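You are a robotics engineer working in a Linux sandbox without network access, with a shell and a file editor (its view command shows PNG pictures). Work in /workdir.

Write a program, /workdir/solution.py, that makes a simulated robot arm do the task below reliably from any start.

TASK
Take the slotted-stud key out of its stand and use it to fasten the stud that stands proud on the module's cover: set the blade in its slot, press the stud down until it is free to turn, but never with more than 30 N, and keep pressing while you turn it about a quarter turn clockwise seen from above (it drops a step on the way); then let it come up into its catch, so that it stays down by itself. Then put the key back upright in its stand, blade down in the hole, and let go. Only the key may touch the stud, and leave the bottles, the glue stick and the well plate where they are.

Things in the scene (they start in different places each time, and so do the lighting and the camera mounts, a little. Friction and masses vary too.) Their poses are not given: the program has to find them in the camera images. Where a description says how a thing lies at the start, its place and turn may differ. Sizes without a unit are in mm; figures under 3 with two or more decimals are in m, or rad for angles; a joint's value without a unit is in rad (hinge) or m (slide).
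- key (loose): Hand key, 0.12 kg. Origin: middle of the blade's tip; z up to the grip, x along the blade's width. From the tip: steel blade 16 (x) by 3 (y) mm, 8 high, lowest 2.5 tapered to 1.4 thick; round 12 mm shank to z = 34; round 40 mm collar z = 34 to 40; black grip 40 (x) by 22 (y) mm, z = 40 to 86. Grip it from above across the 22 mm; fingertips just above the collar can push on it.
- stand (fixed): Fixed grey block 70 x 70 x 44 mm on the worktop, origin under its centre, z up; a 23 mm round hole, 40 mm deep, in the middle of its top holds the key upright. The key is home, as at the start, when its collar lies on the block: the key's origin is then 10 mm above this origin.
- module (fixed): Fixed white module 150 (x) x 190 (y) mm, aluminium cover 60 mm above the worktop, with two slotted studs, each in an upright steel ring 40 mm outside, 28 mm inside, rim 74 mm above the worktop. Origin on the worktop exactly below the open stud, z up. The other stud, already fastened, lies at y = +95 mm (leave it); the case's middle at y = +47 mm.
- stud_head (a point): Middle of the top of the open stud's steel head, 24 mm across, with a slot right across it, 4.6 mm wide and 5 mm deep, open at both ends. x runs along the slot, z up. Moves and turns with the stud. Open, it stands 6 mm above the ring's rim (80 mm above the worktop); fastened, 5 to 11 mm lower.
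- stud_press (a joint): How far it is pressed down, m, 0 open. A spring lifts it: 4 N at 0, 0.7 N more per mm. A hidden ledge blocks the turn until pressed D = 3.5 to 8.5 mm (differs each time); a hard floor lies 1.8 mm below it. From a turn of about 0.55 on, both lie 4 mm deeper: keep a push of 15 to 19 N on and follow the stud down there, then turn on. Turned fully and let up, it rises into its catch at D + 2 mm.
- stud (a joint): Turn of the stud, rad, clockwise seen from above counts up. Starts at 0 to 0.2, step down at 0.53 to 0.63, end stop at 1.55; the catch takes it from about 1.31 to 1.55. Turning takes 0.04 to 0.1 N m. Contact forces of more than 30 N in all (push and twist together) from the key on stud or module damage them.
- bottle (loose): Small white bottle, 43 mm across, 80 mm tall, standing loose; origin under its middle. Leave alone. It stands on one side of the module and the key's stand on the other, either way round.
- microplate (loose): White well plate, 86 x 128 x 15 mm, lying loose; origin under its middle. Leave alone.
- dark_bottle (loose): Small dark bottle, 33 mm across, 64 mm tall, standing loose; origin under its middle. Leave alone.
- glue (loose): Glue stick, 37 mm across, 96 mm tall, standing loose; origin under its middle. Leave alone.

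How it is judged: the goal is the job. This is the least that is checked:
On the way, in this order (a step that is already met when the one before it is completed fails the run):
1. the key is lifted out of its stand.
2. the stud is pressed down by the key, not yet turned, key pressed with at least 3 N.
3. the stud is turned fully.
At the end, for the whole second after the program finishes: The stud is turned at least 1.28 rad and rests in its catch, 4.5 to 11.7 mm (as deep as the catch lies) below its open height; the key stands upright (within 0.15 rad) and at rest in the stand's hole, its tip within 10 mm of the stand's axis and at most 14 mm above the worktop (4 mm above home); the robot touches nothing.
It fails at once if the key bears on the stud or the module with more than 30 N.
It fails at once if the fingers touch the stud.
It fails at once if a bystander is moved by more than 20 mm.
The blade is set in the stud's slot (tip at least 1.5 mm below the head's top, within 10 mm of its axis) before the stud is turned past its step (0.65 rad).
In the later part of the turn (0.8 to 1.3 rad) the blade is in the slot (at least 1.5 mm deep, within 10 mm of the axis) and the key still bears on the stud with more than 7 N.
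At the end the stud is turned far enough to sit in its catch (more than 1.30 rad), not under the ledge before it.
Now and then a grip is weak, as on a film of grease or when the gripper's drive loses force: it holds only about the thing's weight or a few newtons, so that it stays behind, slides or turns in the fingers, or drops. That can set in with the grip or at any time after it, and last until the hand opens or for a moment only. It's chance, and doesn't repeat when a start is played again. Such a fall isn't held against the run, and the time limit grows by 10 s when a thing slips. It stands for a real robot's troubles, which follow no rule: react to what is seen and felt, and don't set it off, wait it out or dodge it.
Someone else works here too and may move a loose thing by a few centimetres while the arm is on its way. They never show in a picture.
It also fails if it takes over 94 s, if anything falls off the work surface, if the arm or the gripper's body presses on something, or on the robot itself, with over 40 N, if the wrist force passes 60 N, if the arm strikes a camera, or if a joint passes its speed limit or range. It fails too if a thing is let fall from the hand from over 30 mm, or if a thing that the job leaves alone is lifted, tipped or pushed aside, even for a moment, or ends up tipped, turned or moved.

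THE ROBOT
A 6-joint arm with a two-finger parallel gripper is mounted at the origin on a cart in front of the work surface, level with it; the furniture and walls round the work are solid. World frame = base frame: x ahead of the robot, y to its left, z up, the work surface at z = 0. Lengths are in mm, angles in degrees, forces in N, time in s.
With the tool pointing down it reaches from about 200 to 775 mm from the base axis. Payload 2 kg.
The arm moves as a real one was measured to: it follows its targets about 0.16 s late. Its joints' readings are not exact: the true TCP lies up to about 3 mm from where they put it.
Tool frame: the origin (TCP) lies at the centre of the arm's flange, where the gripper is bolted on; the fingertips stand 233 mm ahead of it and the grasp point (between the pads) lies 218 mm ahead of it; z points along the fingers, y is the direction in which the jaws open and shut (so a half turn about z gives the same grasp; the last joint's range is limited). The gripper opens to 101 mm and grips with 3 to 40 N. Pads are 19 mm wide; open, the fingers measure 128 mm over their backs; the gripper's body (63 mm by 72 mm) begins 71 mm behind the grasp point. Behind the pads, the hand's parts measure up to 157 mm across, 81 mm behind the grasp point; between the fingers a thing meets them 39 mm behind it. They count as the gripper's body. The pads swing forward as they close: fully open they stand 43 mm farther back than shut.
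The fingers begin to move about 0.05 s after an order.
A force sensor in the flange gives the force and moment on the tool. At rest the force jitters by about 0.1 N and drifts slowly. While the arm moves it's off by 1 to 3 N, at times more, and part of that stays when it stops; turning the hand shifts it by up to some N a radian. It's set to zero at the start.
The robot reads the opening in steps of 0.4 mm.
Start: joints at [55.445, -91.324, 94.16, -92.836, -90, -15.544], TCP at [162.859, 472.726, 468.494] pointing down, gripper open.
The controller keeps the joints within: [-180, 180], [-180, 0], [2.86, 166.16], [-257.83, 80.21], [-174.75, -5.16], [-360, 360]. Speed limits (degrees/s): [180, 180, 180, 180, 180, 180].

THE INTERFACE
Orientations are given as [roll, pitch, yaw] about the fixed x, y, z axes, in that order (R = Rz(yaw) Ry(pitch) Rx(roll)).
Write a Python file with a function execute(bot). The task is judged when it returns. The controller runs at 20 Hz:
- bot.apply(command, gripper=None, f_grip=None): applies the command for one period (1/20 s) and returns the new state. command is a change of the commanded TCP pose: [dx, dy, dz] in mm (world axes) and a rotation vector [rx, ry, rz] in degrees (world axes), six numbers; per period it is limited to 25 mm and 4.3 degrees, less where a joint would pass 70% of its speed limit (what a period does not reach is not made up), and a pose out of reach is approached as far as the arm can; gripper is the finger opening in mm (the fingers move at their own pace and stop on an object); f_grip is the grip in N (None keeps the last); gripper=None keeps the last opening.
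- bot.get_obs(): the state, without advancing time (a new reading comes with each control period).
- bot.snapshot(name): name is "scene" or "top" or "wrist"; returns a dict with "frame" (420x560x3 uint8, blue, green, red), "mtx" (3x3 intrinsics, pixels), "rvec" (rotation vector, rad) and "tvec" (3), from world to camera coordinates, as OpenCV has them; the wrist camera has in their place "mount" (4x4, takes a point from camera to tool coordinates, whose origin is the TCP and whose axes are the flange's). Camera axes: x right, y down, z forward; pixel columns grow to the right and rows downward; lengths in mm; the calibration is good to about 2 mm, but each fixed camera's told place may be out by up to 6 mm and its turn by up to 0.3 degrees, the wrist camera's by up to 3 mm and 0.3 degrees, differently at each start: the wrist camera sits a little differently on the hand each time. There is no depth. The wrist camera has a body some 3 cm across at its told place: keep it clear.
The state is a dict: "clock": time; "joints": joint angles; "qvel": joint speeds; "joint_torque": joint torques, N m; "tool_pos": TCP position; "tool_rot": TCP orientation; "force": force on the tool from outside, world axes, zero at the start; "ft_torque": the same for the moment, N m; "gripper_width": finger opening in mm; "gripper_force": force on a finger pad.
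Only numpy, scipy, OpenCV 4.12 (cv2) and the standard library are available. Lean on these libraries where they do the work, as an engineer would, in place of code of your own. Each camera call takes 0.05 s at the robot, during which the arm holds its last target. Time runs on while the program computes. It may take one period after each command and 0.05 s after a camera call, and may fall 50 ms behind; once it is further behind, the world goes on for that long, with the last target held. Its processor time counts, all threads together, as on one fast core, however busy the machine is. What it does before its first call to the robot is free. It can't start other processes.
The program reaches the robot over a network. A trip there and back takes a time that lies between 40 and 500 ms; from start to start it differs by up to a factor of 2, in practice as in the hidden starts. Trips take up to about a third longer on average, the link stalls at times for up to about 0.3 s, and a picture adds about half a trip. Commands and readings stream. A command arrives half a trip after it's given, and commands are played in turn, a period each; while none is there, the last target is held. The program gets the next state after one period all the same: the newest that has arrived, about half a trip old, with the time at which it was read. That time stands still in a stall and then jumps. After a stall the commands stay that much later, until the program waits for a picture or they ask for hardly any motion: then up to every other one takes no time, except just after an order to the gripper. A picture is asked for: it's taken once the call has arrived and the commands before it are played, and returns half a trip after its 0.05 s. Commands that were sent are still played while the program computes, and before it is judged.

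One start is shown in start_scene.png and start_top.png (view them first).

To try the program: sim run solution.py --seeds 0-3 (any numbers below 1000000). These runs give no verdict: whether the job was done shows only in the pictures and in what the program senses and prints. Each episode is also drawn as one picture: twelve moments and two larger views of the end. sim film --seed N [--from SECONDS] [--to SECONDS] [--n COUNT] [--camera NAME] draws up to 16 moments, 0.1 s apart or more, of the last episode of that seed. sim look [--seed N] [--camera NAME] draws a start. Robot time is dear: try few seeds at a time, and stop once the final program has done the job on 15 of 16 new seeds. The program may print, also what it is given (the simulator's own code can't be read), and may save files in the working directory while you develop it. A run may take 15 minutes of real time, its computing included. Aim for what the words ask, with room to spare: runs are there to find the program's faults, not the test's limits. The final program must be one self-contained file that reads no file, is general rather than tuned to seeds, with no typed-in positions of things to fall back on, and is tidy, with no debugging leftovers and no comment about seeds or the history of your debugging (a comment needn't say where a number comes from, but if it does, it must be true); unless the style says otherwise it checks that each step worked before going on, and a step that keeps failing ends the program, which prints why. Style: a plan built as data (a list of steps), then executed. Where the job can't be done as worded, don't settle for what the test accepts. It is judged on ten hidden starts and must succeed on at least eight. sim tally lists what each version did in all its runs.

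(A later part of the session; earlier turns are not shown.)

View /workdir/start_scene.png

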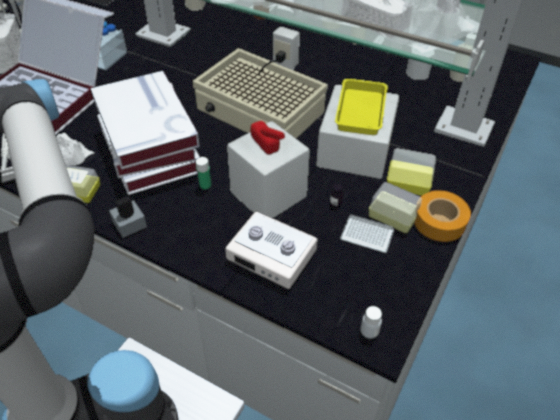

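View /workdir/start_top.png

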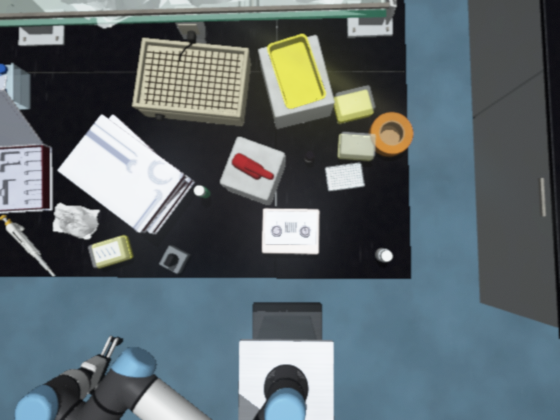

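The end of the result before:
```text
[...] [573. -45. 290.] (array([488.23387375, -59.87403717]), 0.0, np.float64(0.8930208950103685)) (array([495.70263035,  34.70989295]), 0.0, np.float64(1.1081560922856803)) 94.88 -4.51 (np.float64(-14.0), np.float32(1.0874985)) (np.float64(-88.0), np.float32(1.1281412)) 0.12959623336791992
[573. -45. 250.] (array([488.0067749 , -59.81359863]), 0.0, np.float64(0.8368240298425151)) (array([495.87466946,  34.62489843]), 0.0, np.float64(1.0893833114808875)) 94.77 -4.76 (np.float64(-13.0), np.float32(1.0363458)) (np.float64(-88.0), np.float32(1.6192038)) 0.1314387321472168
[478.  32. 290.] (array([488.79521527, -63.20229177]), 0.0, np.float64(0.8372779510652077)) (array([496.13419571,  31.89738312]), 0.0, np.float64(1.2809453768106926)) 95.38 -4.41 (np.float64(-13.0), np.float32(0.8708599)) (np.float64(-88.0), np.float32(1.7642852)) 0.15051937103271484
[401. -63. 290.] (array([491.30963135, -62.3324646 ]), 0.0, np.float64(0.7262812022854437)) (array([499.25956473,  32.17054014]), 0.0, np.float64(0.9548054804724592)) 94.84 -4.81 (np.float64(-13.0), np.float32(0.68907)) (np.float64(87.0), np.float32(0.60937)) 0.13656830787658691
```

```bash
cd /workdir; cat > rec.py <<'E'

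import pickle as _pk, os as _os, time as _tm
class Rec:
    def __init__(s,b): s.b=b; s.log=[]; s.shots=[]; s.cmd=np.zeros(6); s.g=None
    def get_obs(s): return s.b.get_obs()
    def apply(s,c,gripper=None,f_grip=None):
        o=s.b.apply(c,gripper=gripper,f_grip=f_grip); s.cmd=s.cmd+c; s.log.append((s.cmd,o)); return o
    def snapshot(s,n):
        r=s.b.snapshot(n); s.shots.append((n,r,s.b.get_obs())); return r
_execute=execute
def execute(bot):
    np.set_printoptions(precision=2,suppress=True,linewidth=200,legacy='1.25')
    r=Rec(bot); o=bot.get_obs(); r.cmd=np.r_[o['tool_pos'],0,0,o['tool_rot'][2]]
    try: _execute(r)
    finally:
        import random
        n='d/run_%08x.pkl'%random.SystemRandom().getrandbits(32); _pk.dump((r.log,r.shots),open(n,'wb')); print(n)
E
cat > exp.py <<'E'

class Arm:
    def __init__(self, bot):
        self.bot = bot
        self.state = bot.get_obs()
        self.pos = np.array(self.state["tool_pos"]); self.yaw = self.state["tool_rot"][2]
        self.shift=np.zeros(3); self.g=None
    def tick(self, d=(0,0,0), turn=0):
        self.state=self.bot.apply([*d,0,0,turn],gripper=self.g,f_grip=40); self.pos=self.pos+d; self.yaw+=turn
    def hold(self,n):
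        for _ in range(n): self.tick()
    def move(self,pos,yaw=None,v=300,w=80):
        d=np.asarray(pos)-self.pos; a=0 if yaw is None else yaw-self.yaw
        n=int(max(np.linalg.norm(d)/v,abs(a)/w)*20)+1
        p=np.convolve(np.ones(n),np.ones(6)); p/=p.sum()
        for k in p: self.tick(d*k,a*k)
    def look(self):
        self.hold(9); s=self.bot.snapshot('wrist'); o=self.state=self.bot.get_obs()
        T=np.eye(4); T[:3,:3]=Rotation.from_euler('xyz',o['tool_rot'],degrees=True).as_matrix(); T[:3,3]=o['tool_pos']
        m=s['mount'].copy(); m[:3,3]+=self.shift; self.mount=m
        return View(s,T@m)
    def over(self,xy,yaw,z=395):
        self.move([*(xy-turned(self.mount[:2,3]*[1,-1],yaw)),z],yaw); return self.look()

def execute(bot):
    arm=Arm(bot); arm.mount=bot.snapshot('wrist')['mount']
    stud=np.array([487,-54.]); A=[];B=[]
    v=arm.over(stud+[-60,47],90); a=fit_outline(v,OPEN_STUD,stud,14); b=fit_outline(v,RING,stud+[7,95],14); stud=a[0]
    d=b[0]-a[0]; psi=np.degrees(np.arctan2(-d[0],d[1])); slot=slot_direction(v,stud,80); print(a,b,psi,slot)
    for yaw in (90,20,-50):
        v=arm.over(stud,yaw); a=fit_outline(v,OPEN_STUD,stud,6); print(a, arm.state['clock'])
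        A.append(np.hstack([np.eye(2),-turned([[1,0],[0,-1]],yaw).T])); B.append(a[0])
    A=np.vstack(A);B=np.hstack(B); x=np.linalg.lstsq(A,B)[0]; print(x,A@x-B); stud=x[:2]; arm.shift[:2]=x[2:]
    v=arm.over(np.array([442,180.]),0); st=fit_outline(v,STAND,np.array([442,180.]),14,np.arange(-45,45,5),1.5)
    k=fit_outline(v,KEY,st[0],6,np.arange(-90,90,10)); print(st,k)
    arm.g=44; arm.move([*k[0],340],k[1]); arm.move([*k[0],288],v=100); arm.g=25; arm.hold(12)
    f0=arm.state['force'][2]
    while arm.state['force'][2]-f0<4 and arm.pos[2]>277: arm.tick([0,0,-.15])
    zc=arm.state['tool_pos'][2]; print('collar',zc); arm.move([*k[0],zc+1]); arm.g=0; arm.hold(10); arm.look()
    tip=zc+1-10
    arm.move([*k[0],tip+105],v=120); arm.look(); arm.move([*stud,tip+105],slot[0]); arm.look()
    arm.move([*stud,tip+84],v=60); arm.hold(10); f0=arm.state['force'][2]; print('tip',tip,arm.state['clock'])
    F=lambda: arm.state['force'][2]-f0
    while F()<13 and arm.pos[2]>tip+62: arm.tick([0,0,-.15 if arm.pos[2]>tip+70 else -.06])
    def reg(): return float(np.clip((F()-16)*.008,-.08,.08))
    for _ in range(25): arm.tick([0,0,reg()])
    while psi-arm.yaw<85:
        b=psi-arm.yaw
        w=.5 if b<28 else .15 if b<42 else .6
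        if b>28 and F()<13: w=0
        arm.tick([0,0,reg()],-w)
        if arm.state['clock']>80: break
    arm.hold(10)
    for _ in range(70): arm.tick([0,0,.1])
    arm.move([*stud,tip+105],v=60)
    arm.move([*(stud+turned([-70,0],psi)),tip+115]); v=arm.look(); a=fit_outline(v,RING,stud,6); print(a,psi-slot_direction(v,a[0],72)[0])
    arm.move([*st[0],tip+105],k[1]); arm.look(); arm.move([*st[0],tip+13],v=80); 
    for _ in range(30): arm.tick([0,0,-.12])
    arm.g=44; arm.hold(10); arm.move([*st[0],395]); arm.look()
E
cat vis.py exp.py rec.py > p2.py; sim run p2.py --seeds 1; python3 -c "import matplotlib; print(matplotlib.__version__)"
```

```text
seed 1: ran (57.17 s, 0.2 s of it while the program computed)
  peaks (forces smoothed over 0.04 s; joint_speed as a share of its limit): {'wrist_N': 15.08, 'joint_speed': 0.51}
  printed:
    (array([487.18, -61.29]), 0.0, 0.5694492184054464) (array([494.81,  32.28]), 0.0, 0.8697344817550122) -4.659379716010924 (-11.0, 0.43044305)
    (array([487.08, -63.03]), 0.0, 1.226398127290372) 4.3833
    (array([486.96, -59.15]), 0.0, 1.24763667893527) 6.1417
    (array([490.54, -58.  ]), 0.0, 1.2104588260135374) 7.9
    [489.71 -61.11   1.9    2.68] [-0.06  0.03  0.05 -0.09  0.01  0.06]
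    (array([443.36, 176.81]), 3.1517247088642497, 2.2444336071896207) (array([443.21, 177.03]), 11.598212311813805, 1.851781991861414)
    collar 280.4130296640013
    tip 271.4130296640013 20.2333
    (array([488.48, -60.23]), 0.0, 0.9971906428570411) 75.34062028398908
    d/run_487ae694.pkl
seed 1 drawn, picture: /workdir/pics/film_3_1.png
1 run
Traceback (most recent call last):
  File "<string>", line 1, in <module>
    import matplotlib; print(matplotlib.__version__)
    ^^^^^^^^^^^^^^^^^
ModuleNotFoundError: No module named 'matplotlib'
```

```bash
cd /workdir; cat > dump.py <<'E'
import pickle,sys,numpy as np
np.set_printoptions(precision=2,suppress=True,linewidth=200,floatmode='fixed')
L,S=pickle.load(open(sys.argv[1],'rb')); a,b,st=map(float,sys.argv[2:5])
for c,o in L[::int(st)]:
    if a<=o['clock']<=b: print('%.2f'%o['clock'],'c',c[[0,1,2,5]],'m',np.r_[o['tool_pos'],o['tool_rot'][2]],'F',o['force'],'T',np.array2string(o['ft_torque'],precision=3),'%.1f %.1f'%(o['gripper_width'],o['gripper_force']))
E
python3 dump.py d/run_487ae694.pkl 12 48 4
```

```bash
cd /workdir; cat > shots.py <<'E'
import pickle,sys,numpy as np,cv2
L,S=pickle.load(open(sys.argv[1],'rb')); im=[]
for n,s,o in S[int(sys.argv[2]) if len(sys.argv)>2 else 0:][:12]:
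    f=s['frame'].copy(); cv2.putText(f,'%.1f'%o['clock'],(5,20),0,.7,(0,255,255),2); im.append(f)
while len(im)%3: im.append(im[0]*0)
cv2.imwrite('m.png',np.vstack([np.hstack(im[i:i+3]) for i in range(0,len(im),3)]))
E
python3 shots.py d/run_487ae694.pkl 1
```

View /workdir/m.png

```text
12.18 c [443.21 177.03 286.05  11.60] m [443.21 177.03 286.74  11.60] F [-4.04 -0.74  0.40] T [-0.008  0.018 -0.027] 25.1 0.0
12.38 c [443.21 177.03 285.45  11.60] m [443.22 177.03 286.13  11.60] F [-3.89 -0.77  0.41] T [ 0.006  0.011 -0.019] 25.1 0.0
12.57 c [443.21 177.03 284.85  11.60] m [443.21 177.03 285.56  11.60] F [-4.01 -0.36  1.08] T [0.004 0.011 0.003] 25.1 0.0
12.78 c [443.21 177.03 284.25  11.60] m [443.21 177.03 284.93  11.60] F [-4.38 -0.24  0.93] T [ 0.011  0.013 -0.011] 25.1 0.0
12.98 c [443.21 177.03 283.65  11.60] m [443.21 177.03 284.34  11.60] F [-3.81 -0.50  0.67] T [-0.004 -0.009 -0.000] 25.1 0.0
13.18 c [443.21 177.03 283.05  11.60] m [443.21 177.03 283.76  11.60] F [-4.09 -0.32  0.72] T [-0.007  0.006 -0.013] 25.1 0.0
13.38 c [443.21 177.03 282.45  11.60] m [443.21 177.03 283.14  11.60] F [-3.94 -0.07  0.77] T [-0.011  0.005 -0.006] 25.1 0.0
13.57 c [443.21 177.03 281.85  11.60] m [443.21 177.03 282.56  11.60] F [-3.99 -0.30  0.80] T [ 0.004  0.006 -0.009] 25.1 0.0
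13.78 c [443.21 177.03 281.25  11.60] m [443.21 177.03 281.94  11.60] F [-3.88 -0.20  0.44] T [-0.023  0.013 -0.011] 25.1 0.0
13.97 c [443.21 177.03 280.65  11.60] m [443.21 177.03 281.36  11.60] F [-3.65 -0.20  0.46] T [-0.004  0.005 -0.018] 25.1 0.0
14.18 c [443.21 177.03 280.05  11.60] m [443.21 177.03 280.74  11.60] F [-3.41 -0.31  0.76] T [-0.009  0.020 -0.032] 25.1 0.0
14.38 c [443.21 177.03 279.90  11.60] m [443.20 177.04 280.38  11.60] F [-8.39 -0.87  9.84] T [-0.277  1.435 -0.032] 25.1 4.7
14.58 c [443.21 177.03 281.11  11.60] m [443.15 177.05 280.39  11.60] F [-8.25 -0.69  8.26] T [-0.293  1.337 -0.020] 25.1 4.0
14.78 c [443.21 177.03 281.41  11.60] m [443.21 177.03 280.96  11.60] F [-3.86 -0.35  0.29] T [ 0.002  0.021 -0.012] 22.9 0.0
14.98 c [443.21 177.03 281.41  11.60] m [443.18 177.03 281.29  11.60] F [-3.96  0.06 -1.02] T [-0.002  0.028 -0.008] 21.4 35.0
15.18 c [443.21 177.03 281.41  11.60] m [443.18 177.03 281.31  11.60] F [-4.02 -0.13 -1.00] T [-0.002  0.023 -0.023] 21.4 35.1
15.38 c [443.21 177.03 281.41  11.60] m [443.19 177.03 281.32  11.60] F [-4.05 -0.30 -1.14] T [-0.008  0.014 -0.009] 21.4 35.1
15.53 c [443.21 177.03 281.41  11.60] m [443.18 177.03 281.32  11.60] F [-4.02 -0.17 -1.22] T [-0.008  0.024 -0.005] 21.4 35.1
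15.97 c [443.21 177.03 291.31  11.60] m [443.17 177.02 281.60  11.60] F [-4.18 -0.29 -1.21] T [-0.005 -0.006 -0.004] 21.4 35.1
16.18 c [443.21 177.03 314.07  11.60] m [443.20 177.02 290.25  11.60] F [-4.85  0.47 -1.89] T [0.003 0.037 0.008] 21.4 35.1
16.38 c [443.21 177.03 337.82  11.60] m [443.33 177.04 310.72  11.60] F [-4.00 -0.61 -1.42] T [-0.005  0.011 -0.026] 21.4 35.1
16.57 c [443.21 177.03 361.57  11.60] m [443.36 177.05 334.18  11.60] F [-3.93  0.24 -2.00] T [ 0.000  0.031 -0.015] 21.4 35.1
16.76 c [443.21 177.03 375.42  11.60] m [443.37 177.05 355.72  11.60] F [-3.96 -0.22 -1.30] T [-0.001  0.031  0.001] 21.4 35.1
16.98 c [443.21 177.03 376.41  11.60] m [443.27 177.04 373.05  11.60] F [-4.51 -0.68 -0.53] T [ 0.007  0.017 -0.023] 21.4 35.1
17.18 c [443.21 177.03 376.41  11.60] m [443.21 177.03 375.98  11.60] F [-3.84  0.06 -1.75] T [-0.002  0.011 -0.014] 21.4 35.1
17.52 c [444.58 170.03 376.41  10.93] m [443.20 177.03 376.30  11.60] F [-3.81 -0.16 -1.76] T [-0.001  0.035  0.002] 21.4 35.1
17.74 c [452.78 128.00 376.41   6.95] m [444.70 169.43 376.32  10.88] F [-4.58  2.76 -1.36] T [ 0.174  0.074 -0.007] 21.4 35.1
17.94 c [463.73  71.97 376.41   1.63] m [452.10 133.62 376.33   7.48] F [-2.75  1.42 -1.87] T [ 0.087  0.044 -0.020] 21.4 35.1
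18.14 c [474.67  15.93 376.41  -3.69] m [462.83  80.17 376.34   2.40] F [-4.18  0.83 -1.23] T [ 0.006  0.021 -0.018] 21.4 35.1
18.34 c [485.15 -37.77 376.41  -8.78] m [473.78  24.44 376.33  -2.90] F [-3.69  1.41 -0.79] T [ 0.009  0.016 -0.010] 21.4 35.1
18.54 c [489.71 -61.11 376.41 -11.00] m [483.95 -28.40 376.33  -7.92] F [-6.45 -0.49 -0.03] T [-0.152 -0.006 -0.035] 21.4 35.1
18.73 c [489.71 -61.11 376.41 -11.00] m [488.80 -55.71 376.30 -10.50] F [-5.53 -0.88 -1.10] T [-0.147  0.016 -0.040] 21.4 35.1
18.93 c [489.71 -61.11 376.41 -11.00] m [489.62 -60.65 376.28 -10.96] F [-5.32  0.45 -0.86] T [-0.030  0.024 -0.030] 21.4 35.1
19.27 c [489.71 -61.11 373.41 -11.00] m [489.70 -61.10 376.28 -11.00] F [-5.16  0.42 -1.27] T [-0.003  0.035 -0.040] 21.4 35.1
19.48 c [489.71 -61.11 362.91 -11.00] m [489.71 -61.11 373.76 -11.00] F [-5.35  0.31 -0.89] T [-0.004  0.040 -0.028] 21.4 35.1
19.69 c [489.71 -61.11 355.91 -11.00] m [489.72 -61.11 364.06 -11.00] F [-6.10  0.02 -0.47] T [-0.000  0.026 -0.030] 21.4 35.1
19.89 c [489.71 -61.11 355.41 -11.00] m [489.70 -61.11 356.92 -11.00] F [-5.28  0.77 -1.34] T [-0.004  0.040 -0.039] 21.4 35.1
20.09 c [489.71 -61.11 355.41 -11.00] m [489.70 -61.11 355.44 -11.00] F [-5.29  0.53 -1.14] T [-0.004  0.013 -0.058] 21.4 35.1
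20.28 c [489.71 -61.11 355.26 -11.00] m [489.70 -61.10 355.31 -11.00] F [-5.53  0.48 -0.99] T [-0.004  0.006 -0.020] 21.4 35.1
20.49 c [489.71 -61.11 354.66 -11.00] m [489.70 -61.10 355.17 -11.00] F [-5.27  0.47 -0.98] T [-0.003  0.039 -0.040] 21.4 35.1
20.69 c [489.71 -61.11 354.06 -11.00] m [489.70 -61.11 354.64 -11.00] F [-5.35 -0.07 -0.67] T [ 0.000  0.024 -0.035] 21.4 35.1
20.89 c [489.71 -61.11 353.46 -11.00] m [489.69 -61.10 354.04 -11.00] F [-5.57 -0.08 -0.93] T [-0.001  0.053 -0.034] 21.4 35.1
21.09 c [489.71 -61.11 352.86 -11.00] m [489.70 -61.11 353.44 -11.00] F [-5.27  0.10 -0.79] T [-0.005  0.031 -0.035] 21.4 35.1
21.29 c [489.71 -61.11 352.26 -11.00] m [489.69 -61.11 352.84 -11.00] F [-5.00  0.43 -0.79] T [-0.002  0.035 -0.043] 21.4 35.1
21.48 c [489.71 -61.11 351.66 -11.00] m [489.69 -61.11 352.26 -11.00] F [-5.37  0.55 -0.88] T [-0.002  0.008 -0.031] 21.4 35.1
21.68 c [489.71 -61.11 351.06 -11.00] m [489.69 -61.11 351.67 -11.00] F [-5.13  0.47 -0.40] T [-0.005  0.029 -0.027] 21.4 35.1
21.88 c [489.71 -61.11 350.46 -11.00] m [489.70 -61.11 351.07 -11.00] F [-5.23  0.65 -0.64] T [ 0.001  0.013 -0.030] 21.4 35.1
22.09 c [489.71 -61.11 349.86 -11.00] m [489.69 -61.11 350.44 -11.00] F [-5.27  0.64 -0.77] T [-0.012  0.023 -0.032] 21.4 35.1
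22.29 c [489.71 -61.11 349.26 -11.00] m [489.70 -61.11 349.84 -11.00] F [-5.15  0.42 -0.61] T [ 0.007  0.017 -0.026] 21.4 35.1
22.48 c [489.71 -61.11 348.66 -11.00] m [489.69 -61.10 349.27 -11.00] F [-5.11  0.48 -0.64] T [-0.001  0.015 -0.018] 21.4 35.1
22.68 c [489.71 -61.11 348.06 -11.00] m [489.69 -61.11 348.70 -11.00] F [-5.29  0.66 -0.39] T [-0.014  0.020 -0.039] 21.4 35.1
22.89 c [489.71 -61.11 347.46 -11.00] m [489.69 -61.11 348.04 -11.00] F [-4.91  1.04 -0.61] T [ 0.015  0.026 -0.026] 21.4 35.1
23.09 c [489.71 -61.11 346.86 -11.00] m [489.69 -61.11 347.45 -11.00] F [-5.47  1.15 -0.66] T [-0.012  0.021 -0.037] 21.4 35.1
23.29 c [489.71 -61.11 346.26 -11.00] m [489.69 -61.10 346.84 -11.00] F [-5.08  0.77 -0.36] T [ 0.010  0.022 -0.021] 21.4 35.1
23.48 c [489.71 -61.11 345.66 -11.00] m [489.69 -61.10 346.30 -11.00] F [-5.15  0.72 -0.69] T [-0.016  0.005 -0.026] 21.4 35.1
23.68 c [489.71 -61.11 345.06 -11.00] m [489.71 -61.10 345.91 -11.00] F [-5.96  1.30  2.98] T [ 0.103  0.279 -0.036] 21.4 35.5
23.89 c [489.71 -61.11 344.46 -11.00] m [489.70 -61.10 345.32 -11.00] F [-5.77  0.94  3.46] T [ 0.116  0.321 -0.024] 21.4 35.6
24.09 c [489.71 -61.11 343.86 -11.00] m [489.71 -61.10 344.74 -11.00] F [-6.08  1.08  3.63] T [ 0.133  0.341 -0.049] 21.4 35.6
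24.29 c [489.71 -61.11 343.26 -11.00] m [489.71 -61.10 344.17 -11.00] F [-6.27  0.94  4.33] T [ 0.146  0.365 -0.037] 21.4 35.7
24.49 c [489.71 -61.11 342.66 -11.00] m [489.71 -61.10 343.59 -11.00] F [-6.13  1.30  4.39] T [ 0.155  0.406 -0.026] 21.4 35.7
24.68 c [489.71 -61.11 342.06 -11.00] m [489.71 -61.10 343.04 -11.00] F [-6.27  1.28  5.02] T [ 0.177  0.421 -0.027] 21.4 35.8
24.88 c [489.71 -61.11 341.46 -11.00] m [489.71 -61.10 342.46 -11.00] F [-6.39  0.94  5.44] T [ 0.154  0.458 -0.040] 21.4 35.8
25.09 c [489.71 -61.11 341.13 -11.00] m [489.71 -61.10 341.87 -11.00] F [-6.01  1.02  5.87] T [ 0.176  0.482 -0.044] 21.4 35.9
25.27 c [489.71 -61.11 340.89 -11.00] m [489.71 -61.10 341.54 -11.00] F [-6.39  1.24  6.33] T [ 0.184  0.493 -0.031] 21.4 35.9
25.49 c [489.71 -61.11 340.65 -11.00] m [489.71 -61.10 341.27 -11.00] F [-6.47  1.25  6.03] T [ 0.213  0.500 -0.021] 21.4 36.0
25.68 c [489.71 -61.11 340.41 -11.00] m [489.71 -61.10 341.05 -11.00] F [-6.46  1.26  6.33] T [ 0.209  0.527 -0.040] 21.4 36.0
25.88 c [489.71 -61.11 340.17 -11.00] m [489.71 -61.10 340.82 -11.00] F [-6.41  1.41  6.35] T [ 0.221  0.525 -0.025] 21.4 36.0
26.07 c [489.71 -61.11 339.93 -11.00] m [489.71 -61.10 340.61 -11.00] F [-6.24  1.21  6.70] T [ 0.218  0.557 -0.022] 21.4 36.0
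26.28 c [489.71 -61.11 339.69 -11.00] m [489.72 -61.11 340.36 -11.00] F [-6.53  1.29  6.60] T [ 0.236  0.552 -0.031] 21.4 36.0
26.48 c [489.71 -61.11 339.45 -11.00] m [489.71 -61.10 340.13 -11.00] F [-6.47  1.26  6.85] T [ 0.227  0.592 -0.031] 21.4 36.1
26.68 c [489.71 -61.11 339.21 -11.00] m [489.72 -61.10 339.90 -11.00] F [-6.61  1.28  7.19] T [ 0.222  0.576 -0.040] 21.4 36.1
26.80 c [489.71 -61.11 338.97 -11.00] m [489.72 -61.10 339.77 -11.00] F [-6.87  0.92  7.25] T [ 0.234  0.597 -0.030] 21.4 36.1
27.09 c [489.71 -61.11 338.73 -11.00] m [489.72 -61.09 339.59 -11.00] F [-7.29  1.38  9.32] T [ 0.296  0.807 -0.036] 21.4 36.4
27.28 c [489.71 -61.11 338.49 -11.00] m [489.72 -61.10 339.45 -11.00] F [-7.94  1.29 11.34] T [ 0.370  0.999 -0.039] 21.4 36.7
27.48 c [489.71 -61.11 338.37 -11.00] m [489.72 -61.08 339.32 -11.00] F [-8.30  1.64 13.24] T [ 0.464  1.193 -0.033] 21.4 37.0
27.68 c [489.71 -61.11 338.34 -11.00] m [489.72 -61.08 339.24 -11.00] F [-8.84  1.68 14.36] T [ 0.493  1.280 -0.028] 21.4 37.1
27.89 c [489.71 -61.11 338.32 -11.00] m [489.72 -61.08 339.22 -11.00] F [-8.79  1.89 14.75] T [ 0.505  1.324 -0.047] 21.4 37.2
28.08 c [489.71 -61.11 338.31 -11.00] m [489.72 -61.08 339.20 -11.00] F [-8.76  2.00 14.82] T [ 0.526  1.324 -0.027] 21.4 37.2
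28.28 c [489.71 -61.11 338.31 -11.00] m [489.72 -61.08 339.21 -11.00] F [-8.63  1.93 14.82] T [ 0.521  1.337 -0.033] 21.4 37.2
28.49 c [489.71 -61.11 338.31 -11.00] m [489.72 -61.08 339.20 -11.00] F [-8.84  1.70 14.90] T [ 0.507  1.342 -0.025] 21.4 37.2
28.69 c [489.71 -61.11 338.30 -12.00] m [489.72 -61.08 339.20 -11.00] F [-8.82  1.72 14.90] T [ 0.516  1.355 -0.039] 21.4 37.2
28.88 c [489.71 -61.11 338.31 -14.00] m [489.72 -61.08 339.20 -11.60] F [-8.72  1.81 15.19] T [ 0.514  1.345 -0.012] 21.4 37.2
29.09 c [489.71 -61.11 338.31 -16.00] m [489.72 -61.08 339.20 -13.47] F [-8.66  2.13 14.75] T [0.506 1.320 0.001] 21.4 37.2
29.27 c [489.71 -61.11 338.31 -18.00] m [489.72 -61.08 339.21 -15.28] F [-9.30  2.24 14.97] T [ 0.484  1.307 -0.017] 21.4 37.2
29.49 c [489.71 -61.11 338.30 -20.00] m [489.75 -61.11 339.22 -17.45] F [-8.30  1.97 14.49] T [ 0.361  1.001 -0.008] 21.4 37.2
29.69 c [489.71 -61.11 338.28 -22.00] m [489.78 -61.12 339.23 -19.45] F [-7.65  2.02 13.73] T [0.310 0.790 0.004] 21.4 37.1
29.88 c [489.71 -61.11 338.24 -24.00] m [489.79 -61.10 339.23 -21.36] F [-7.38  2.33 13.76] T [0.413 0.632 0.019] 21.4 37.1
30.08 c [489.71 -61.11 338.21 -26.00] m [489.81 -61.07 339.22 -23.36] F [-7.64  2.71 14.43] T [0.550 0.549 0.028] 21.4 37.1
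30.29 c [489.71 -61.11 338.19 -28.00] m [489.81 -61.03 339.20 -25.44] F [-7.43  3.44 14.79] T [0.764 0.547 0.063] 21.4 37.1
30.48 c [489.71 -61.11 338.18 -30.00] m [489.80 -61.10 339.19 -27.28] F [-7.28  3.21 14.78] T [0.458 0.700 0.033] 21.4 37.1
30.69 c [489.71 -61.11 338.18 -32.00] m [489.79 -61.09 339.17 -29.45] F [-8.37  3.26 14.65] T [0.519 0.733 0.013] 21.4 37.1
30.89 c [489.71 -61.11 338.16 -33.30] m [489.78 -61.08 339.13 -31.45] F [-8.47  3.18 14.89] T [0.513 0.849 0.013] 21.4 37.1
31.08 c [489.71 -61.11 338.13 -33.90] m [489.78 -61.11 339.10 -32.94] F [-9.06  3.25 13.29] T [ 0.430  1.126 -0.015] 21.4 37.0
31.29 c [489.71 -61.11 338.09 -34.50] m [489.76 -61.11 339.04 -33.72] F [-8.75  2.69 14.03] T [ 0.362  0.927 -0.032] 21.4 37.0
31.48 c [489.71 -61.11 338.07 -35.10] m [489.77 -61.10 339.03 -34.30] F [-8.81  3.07 14.24] T [ 0.412  0.925 -0.022] 21.4 37.0
31.69 c [489.71 -61.11 338.04 -35.70] m [489.77 -61.09 339.00 -34.93] F [-9.24  3.10 13.89] T [ 0.468  0.905 -0.022] 21.4 37.1
31.89 c [489.71 -61.11 338.02 -36.30] m [489.77 -61.08 338.98 -35.53] F [-8.95  3.54 14.11] T [ 0.492  0.884 -0.005] 21.4 37.1
32.09 c [489.71 -61.11 338.00 -36.90] m [489.77 -61.07 338.97 -36.13] F [-8.90  3.74 14.21] T [0.527 0.883 0.023] 21.4 37.1
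32.27 c [489.71 -61.11 337.98 -37.50] m [489.78 -61.06 338.95 -36.65] F [-8.97  3.52 14.54] T [0.570 0.862 0.045] 21.4 37.1
32.48 c [489.71 -61.11 337.96 -38.10] m [489.77 -61.10 338.93 -37.30] F [-9.29  3.11 13.64] T [ 0.295  0.952 -0.034] 21.4 37.0
32.68 c [489.71 -61.11 337.90 -38.70] m [489.76 -61.12 338.82 -37.91] F [-8.68  2.89 12.90] T [ 0.271  0.751 -0.021] 21.4 36.9
32.89 c [489.71 -61.11 337.84 -39.30] m [489.77 -61.11 338.77 -38.53] F [-8.41  3.20 13.11] T [ 0.298  0.740 -0.008] 21.4 36.9
33.08 c [489.71 -61.11 337.78 -39.90] m [489.78 -61.11 338.72 -39.11] F [-8.70  2.91 12.94] T [ 0.299  0.709 -0.014] 21.4 36.9
33.28 c [489.71 -61.11 337.71 -40.50] m [489.78 -61.11 338.66 -39.71] F [-8.03  3.01 12.76] T [ 0.307  0.659 -0.008] 21.4 36.9
33.48 c [489.71 -61.11 337.60 -40.95] m [489.76 -61.13 338.40 -40.31] F [-7.35  2.15  7.47] T [-0.034  0.207 -0.062] 21.4 36.2
33.68 c [489.71 -61.11 337.38 -40.95] m [489.78 -61.15 338.24 -40.83] F [-7.11  2.23  8.31] T [-0.006  0.226 -0.049] 21.4 36.2
33.89 c [489.71 -61.11 337.17 -40.95] m [489.78 -61.15 338.07 -40.94] F [-7.28  2.27  8.68] T [ 0.027  0.275 -0.057] 21.4 36.3
34.08 c [489.71 -61.11 336.98 -40.95] m [489.78 -61.15 337.90 -40.95] F [-7.28  2.09  9.06] T [ 0.002  0.293 -0.040] 21.4 36.3
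34.28 c [489.71 -61.11 336.79 -40.95] m [489.78 -61.16 337.70 -40.95] F [-7.36  2.32  9.09] T [ 0.021  0.314 -0.049] 21.4 36.3
34.48 c [489.71 -61.11 336.61 -40.95] m [489.79 -61.16 337.52 -40.95] F [-7.34  2.13  9.42] T [ 0.001  0.328 -0.050] 21.4 36.3
34.69 c [489.71 -61.11 336.44 -40.95] m [489.78 -61.16 337.34 -40.95] F [-7.50  2.32  9.69] T [ 0.027  0.348 -0.057] 21.4 36.3
34.88 c [489.71 -61.11 336.27 -40.95] m [489.78 -61.16 337.19 -40.95] F [-7.32  2.12  9.76] T [ 0.018  0.364 -0.046] 21.4 36.4
35.08 c [489.71 -61.11 336.11 -40.95] m [489.78 -61.16 337.02 -40.95] F [-7.42  2.21  9.87] T [ 0.024  0.370 -0.061] 21.4 36.4
35.27 c [489.71 -61.11 335.95 -40.95] m [489.78 -61.16 336.87 -40.95] F [-7.51  2.40 10.22] T [ 0.021  0.385 -0.037] 21.4 36.4
35.48 c [489.71 -61.11 335.80 -40.95] m [489.78 -61.16 336.71 -40.95] F [-7.60  2.33 10.42] T [ 0.008  0.420 -0.046] 21.4 36.4
35.68 c [489.71 -61.11 335.65 -40.95] m [489.78 -61.16 336.57 -40.95] F [-7.84  2.26 10.57] T [ 0.011  0.413 -0.069] 21.4 36.4
35.89 c [489.71 -61.11 335.51 -40.95] m [489.78 -61.16 336.42 -40.95] F [-7.99  2.45 10.69] T [ 0.022  0.417 -0.047] 21.4 36.4
36.08 c [489.71 -61.11 335.38 -40.95] m [489.79 -61.16 336.29 -40.95] F [-7.72  2.25 10.74] T [ 0.024  0.427 -0.062] 21.4 36.5
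36.28 c [489.71 -61.11 335.25 -40.95] m [489.78 -61.16 336.16 -40.95] F [-7.98  2.42 10.73] T [ 0.024  0.444 -0.046] 21.4 36.5
36.49 c [489.71 -61.11 335.12 -40.95] m [489.78 -61.16 336.03 -40.95] F [-7.92  2.45 10.97] T [ 0.047  0.445 -0.060] 21.4 36.5
36.68 c [489.71 -61.11 334.99 -40.95] m [489.78 -61.17 335.91 -40.95] F [-8.04  2.40 11.05] T [ 0.011  0.465 -0.050] 21.4 36.5
36.88 c [489.71 -61.11 334.87 -40.95] m [489.79 -61.16 335.80 -40.95] F [-7.84  2.35 11.27] T [ 0.025  0.483 -0.069] 21.4 36.5
37.08 c [489.71 -61.11 334.75 -40.95] m [489.79 -61.15 335.67 -40.95] F [-8.02  2.15 11.32] T [ 0.038  0.493 -0.082] 21.4 36.5
37.28 c [489.71 -61.11 334.63 -40.95] m [489.79 -61.16 335.56 -40.95] F [-8.11  2.17 11.33] T [ 0.027  0.502 -0.041] 21.4 36.6
37.49 c [489.71 -61.11 334.53 -41.10] m [489.79 -61.16 335.50 -40.95] F [-8.03  2.38 12.32] T [ 0.050  0.617 -0.065] 21.4 36.7
37.69 c [489.71 -61.11 334.46 -41.70] m [489.79 -61.16 335.45 -41.05] F [-8.15  2.45 13.10] T [ 0.112  0.693 -0.062] 21.4 36.8
37.88 c [489.71 -61.11 334.41 -42.30] m [489.79 -61.15 335.40 -41.52] F [-8.13  2.84 13.85] T [ 0.160  0.730 -0.033] 21.4 36.9
38.09 c [489.71 -61.11 334.38 -42.90] m [489.79 -61.15 335.38 -42.13] F [-8.53  3.21 14.06] T [ 0.217  0.733 -0.036] 21.4 37.0
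38.29 c [489.71 -61.11 334.36 -43.50] m [489.79 -61.13 335.37 -42.73] F [-7.62  3.11 14.25] T [0.252 0.722 0.006] 21.4 37.1
38.49 c [489.71 -61.11 334.34 -44.10] m [489.80 -61.11 335.36 -43.33] F [-7.88  3.33 14.48] T [ 0.335  0.722 -0.008] 21.4 37.1
38.67 c [489.71 -61.11 334.33 -44.70] m [489.80 -61.13 335.35 -43.85] F [-8.29  3.19 14.61] T [ 0.163  0.752 -0.025] 21.4 37.1
38.88 c [489.71 -61.11 334.32 -45.30] m [489.81 -61.12 335.33 -44.48] F [-8.00  3.15 14.72] T [ 0.303  0.692 -0.008] 21.4 37.1
38.92 c [489.71 -61.11 334.31 -45.90] m [489.81 -61.12 335.34 -44.60] F [-8.26  3.51 14.57] T [0.308 0.665 0.008] 21.4 37.1
39.28 c [489.71 -61.11 334.31 -46.50] m [489.82 -61.11 335.34 -45.41] F [-8.31  3.90 14.82] T [0.347 0.614 0.022] 21.4 37.1
39.49 c [489.71 -61.11 334.30 -48.00] m [489.80 -61.13 335.32 -45.85] F [-8.80  3.76 14.84] T [ 0.278  0.752 -0.008] 21.4 37.1
39.68 c [489.71 -61.11 334.30 -50.40] m [489.80 -61.12 335.32 -46.41] F [-8.44  3.90 15.05] T [ 0.342  0.728 -0.010] 21.4 37.2
39.85 c [489.71 -61.11 334.30 -52.80] m [489.79 -61.13 335.31 -47.45] F [-9.25  3.70 14.68] T [ 0.278  0.805 -0.042] 21.4 37.2
40.09 c [489.71 -61.11 334.30 -55.20] m [489.78 -61.13 335.30 -50.15] F [-9.09  3.47 14.44] T [ 0.168  0.736 -0.032] 21.4 37.1
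40.29 c [489.71 -61.11 334.29 -57.60] m [489.79 -61.13 335.30 -52.54] F [-8.84  3.75 14.81] T [ 0.168  0.859 -0.039] 21.4 37.1
40.48 c [489.71 -61.11 334.29 -60.00] m [489.79 -61.13 335.29 -54.74] F [-9.23  4.01 14.84] T [ 0.285  1.013 -0.033] 21.4 37.1
40.68 c [489.71 -61.11 334.29 -62.40] m [489.78 -61.14 335.29 -57.24] F [-9.39  4.43 14.75] T [ 0.406  1.075 -0.023] 21.4 37.1
40.89 c [489.71 -61.11 334.28 -64.80] m [489.77 -61.13 335.27 -59.74] F [-8.21  3.46 15.09] T [-0.214  0.743 -0.037] 21.4 37.2
41.08 c [489.71 -61.11 334.30 -67.20] m [489.77 -61.13 335.28 -62.04] F [-8.96  4.70 15.33] T [ 0.364  1.017 -0.028] 21.4 37.1
41.28 c [489.71 -61.11 334.30 -69.60] m [489.77 -61.12 335.26 -64.44] F [-8.62  5.49 15.53] T [ 0.348  0.983 -0.034] 21.4 37.2
41.46 c [489.71 -61.11 334.32 -72.00] m [489.77 -61.13 335.28 -66.54] F [-9.00  3.60 16.61] T [-0.168  0.801 -0.036] 21.4 37.3
41.69 c [489.71 -61.11 334.34 -74.40] m [489.77 -61.13 335.28 -69.34] F [-9.88  5.64 14.86] T [ 0.340  1.041 -0.045] 21.4 37.1
41.88 c [489.71 -61.11 334.34 -76.80] m [489.77 -61.15 335.30 -71.54] F [-9.25  5.02 14.64] T [ 0.337  1.107 -0.054] 21.4 37.1
42.08 c [489.71 -61.11 334.34 -79.20] m [489.76 -61.14 335.30 -74.04] F [-9.37  5.28 14.82] T [ 0.323  1.030 -0.051] 21.4 37.1
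42.28 c [489.71 -61.11 334.34 -81.60] m [489.76 -61.14 335.29 -76.44] F [-8.68  5.47 15.16] T [ 0.327  1.065 -0.044] 21.4 37.1
42.49 c [489.71 -61.11 334.35 -84.00] m [489.76 -61.15 335.30 -78.94] F [-9.13  5.50 14.27] T [ 0.315  1.149 -0.067] 21.4 37.1
42.69 c [489.71 -61.11 334.34 -86.40] m [489.76 -61.14 335.30 -81.34] F [-8.98  6.11 14.52] T [ 0.376  1.085 -0.072] 21.4 37.1
42.89 c [489.71 -61.11 334.32 -88.80] m [489.76 -61.15 335.29 -83.74] F [-9.31  5.09 14.22] T [-0.012  1.104 -0.088] 21.4 37.1
43.09 c [489.71 -61.11 334.31 -90.00] m [489.75 -61.15 335.29 -86.14] F [-9.30  6.48 14.49] T [ 0.351  1.180 -0.077] 21.4 37.1
43.27 c [489.71 -61.11 334.31 -90.00] m [489.75 -61.14 335.28 -88.34] F [-8.92  5.21 14.55] T [ 0.041  1.165 -0.069] 21.4 37.1
43.49 c [489.71 -61.11 334.31 -90.00] m [489.75 -61.14 335.26 -89.82] F [-8.56  6.98 14.75] T [ 0.412  1.172 -0.061] 21.4 37.1
43.68 c [489.71 -61.11 334.71 -90.00] m [489.75 -61.15 335.29 -89.98] F [-8.65  6.38 14.06] T [ 0.320  1.195 -0.061] 21.4 37.1
43.89 c [489.71 -61.11 335.11 -90.00] m [489.74 -61.17 335.48 -90.00] F [-7.40  5.36 11.20] T [ 0.005  0.845 -0.063] 21.4 36.7
44.08 c [489.71 -61.11 335.51 -90.00] m [489.74 -61.17 335.70 -90.00] F [-7.19  5.08  9.57] T [-0.095  0.690 -0.071] 21.4 36.5
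44.29 c [489.71 -61.11 335.91 -90.00] m [489.74 -61.19 336.09 -90.00] F [-7.46  5.34  8.78] T [-0.096  0.661 -0.078] 21.4 36.5
44.48 c [489.71 -61.11 336.31 -90.00] m [489.74 -61.18 336.46 -90.00] F [-7.27  5.14  8.75] T [-0.110  0.646 -0.078] 21.4 36.4
44.69 c [489.71 -61.11 336.71 -90.00] m [489.74 -61.18 336.86 -90.00] F [-7.16  5.29  7.93] T [-0.120  0.622 -0.063] 21.4 36.4
44.88 c [489.71 -61.11 337.11 -90.00] m [489.74 -61.19 337.23 -90.00] F [-7.19  4.98  7.88] T [-0.121  0.589 -0.073] 21.4 36.4
45.08 c [489.71 -61.11 337.51 -90.00] m [489.74 -61.19 337.61 -90.00] F [-7.34  5.27  7.64] T [-0.128  0.571 -0.084] 21.4 36.3
45.29 c [489.71 -61.11 337.91 -90.00] m [489.74 -61.18 338.01 -90.00] F [-7.01  5.27  7.79] T [-0.145  0.546 -0.095] 21.4 36.3
45.49 c [489.71 -61.11 338.31 -90.00] m [489.74 -61.18 338.40 -90.00] F [-6.79  5.17  7.39] T [-0.152  0.505 -0.088] 21.4 36.3
45.68 c [489.71 -61.11 338.71 -90.00] m [489.74 -61.18 338.76 -90.00] F [-6.89  4.89  7.05] T [-0.151  0.506 -0.085] 21.4 36.2
45.89 c [489.71 -61.11 339.11 -90.00] m [489.74 -61.18 339.16 -90.00] F [-7.21  4.86  6.57] T [-0.173  0.481 -0.072] 21.4 36.2
46.08 c [489.71 -61.11 339.51 -90.00] m [489.74 -61.18 339.51 -90.00] F [-7.05  4.95  5.46] T [-0.205  0.399 -0.096] 21.4 36.0
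46.29 c [489.71 -61.11 339.91 -90.00] m [489.74 -61.19 339.74 -90.00] F [-6.03  4.63  2.19] T [-0.340  0.008 -0.094] 21.4 35.5
46.49 c [489.71 -61.11 340.31 -90.00] m [489.74 -61.20 339.96 -90.00] F [-5.43  4.48 -0.45] T [-0.401 -0.277 -0.100] 21.0 35.1
46.69 c [489.71 -61.11 340.71 -90.00] m [489.74 -61.19 340.18 -90.00] F [-4.41  4.52 -3.21] T [-0.377 -0.486 -0.083] 21.0 35.2
46.88 c [489.71 -61.11 341.11 -90.00] m [489.74 -61.15 340.52 -90.00] F [-4.51  4.80 -3.11] T [-0.176 -0.447 -0.106] 21.0 35.3
47.09 c [489.71 -61.11 342.78 -90.00] m [489.73 -61.11 340.93 -90.00] F [-4.46  5.39 -2.76] T [-0.028 -0.385 -0.117] 21.0 35.3
47.27 c [489.71 -61.11 351.55 -90.00] m [489.71 -61.09 342.31 -90.00] F [-5.53  5.93 -1.68] T [ 0.049 -0.093 -0.136] 21.0 35.5
47.48 c [489.71 -61.11 363.25 -90.00] m [489.71 -61.11 349.80 -90.00] F [-5.45  5.49 -1.80] T [ 0.041  0.026 -0.129] 21.0 35.5
47.68 c [489.71 -61.11 373.49 -90.00] m [489.73 -61.12 360.96 -90.00] F [-5.85  5.63 -1.50] T [ 0.037  0.037 -0.123] 21.0 35.5
47.88 c [487.38 -60.92 376.75 -90.00] m [489.73 -61.12 370.99 -90.00] F [-5.69  6.46 -1.11] T [ 0.037  0.044 -0.109] 21.0 35.5
```

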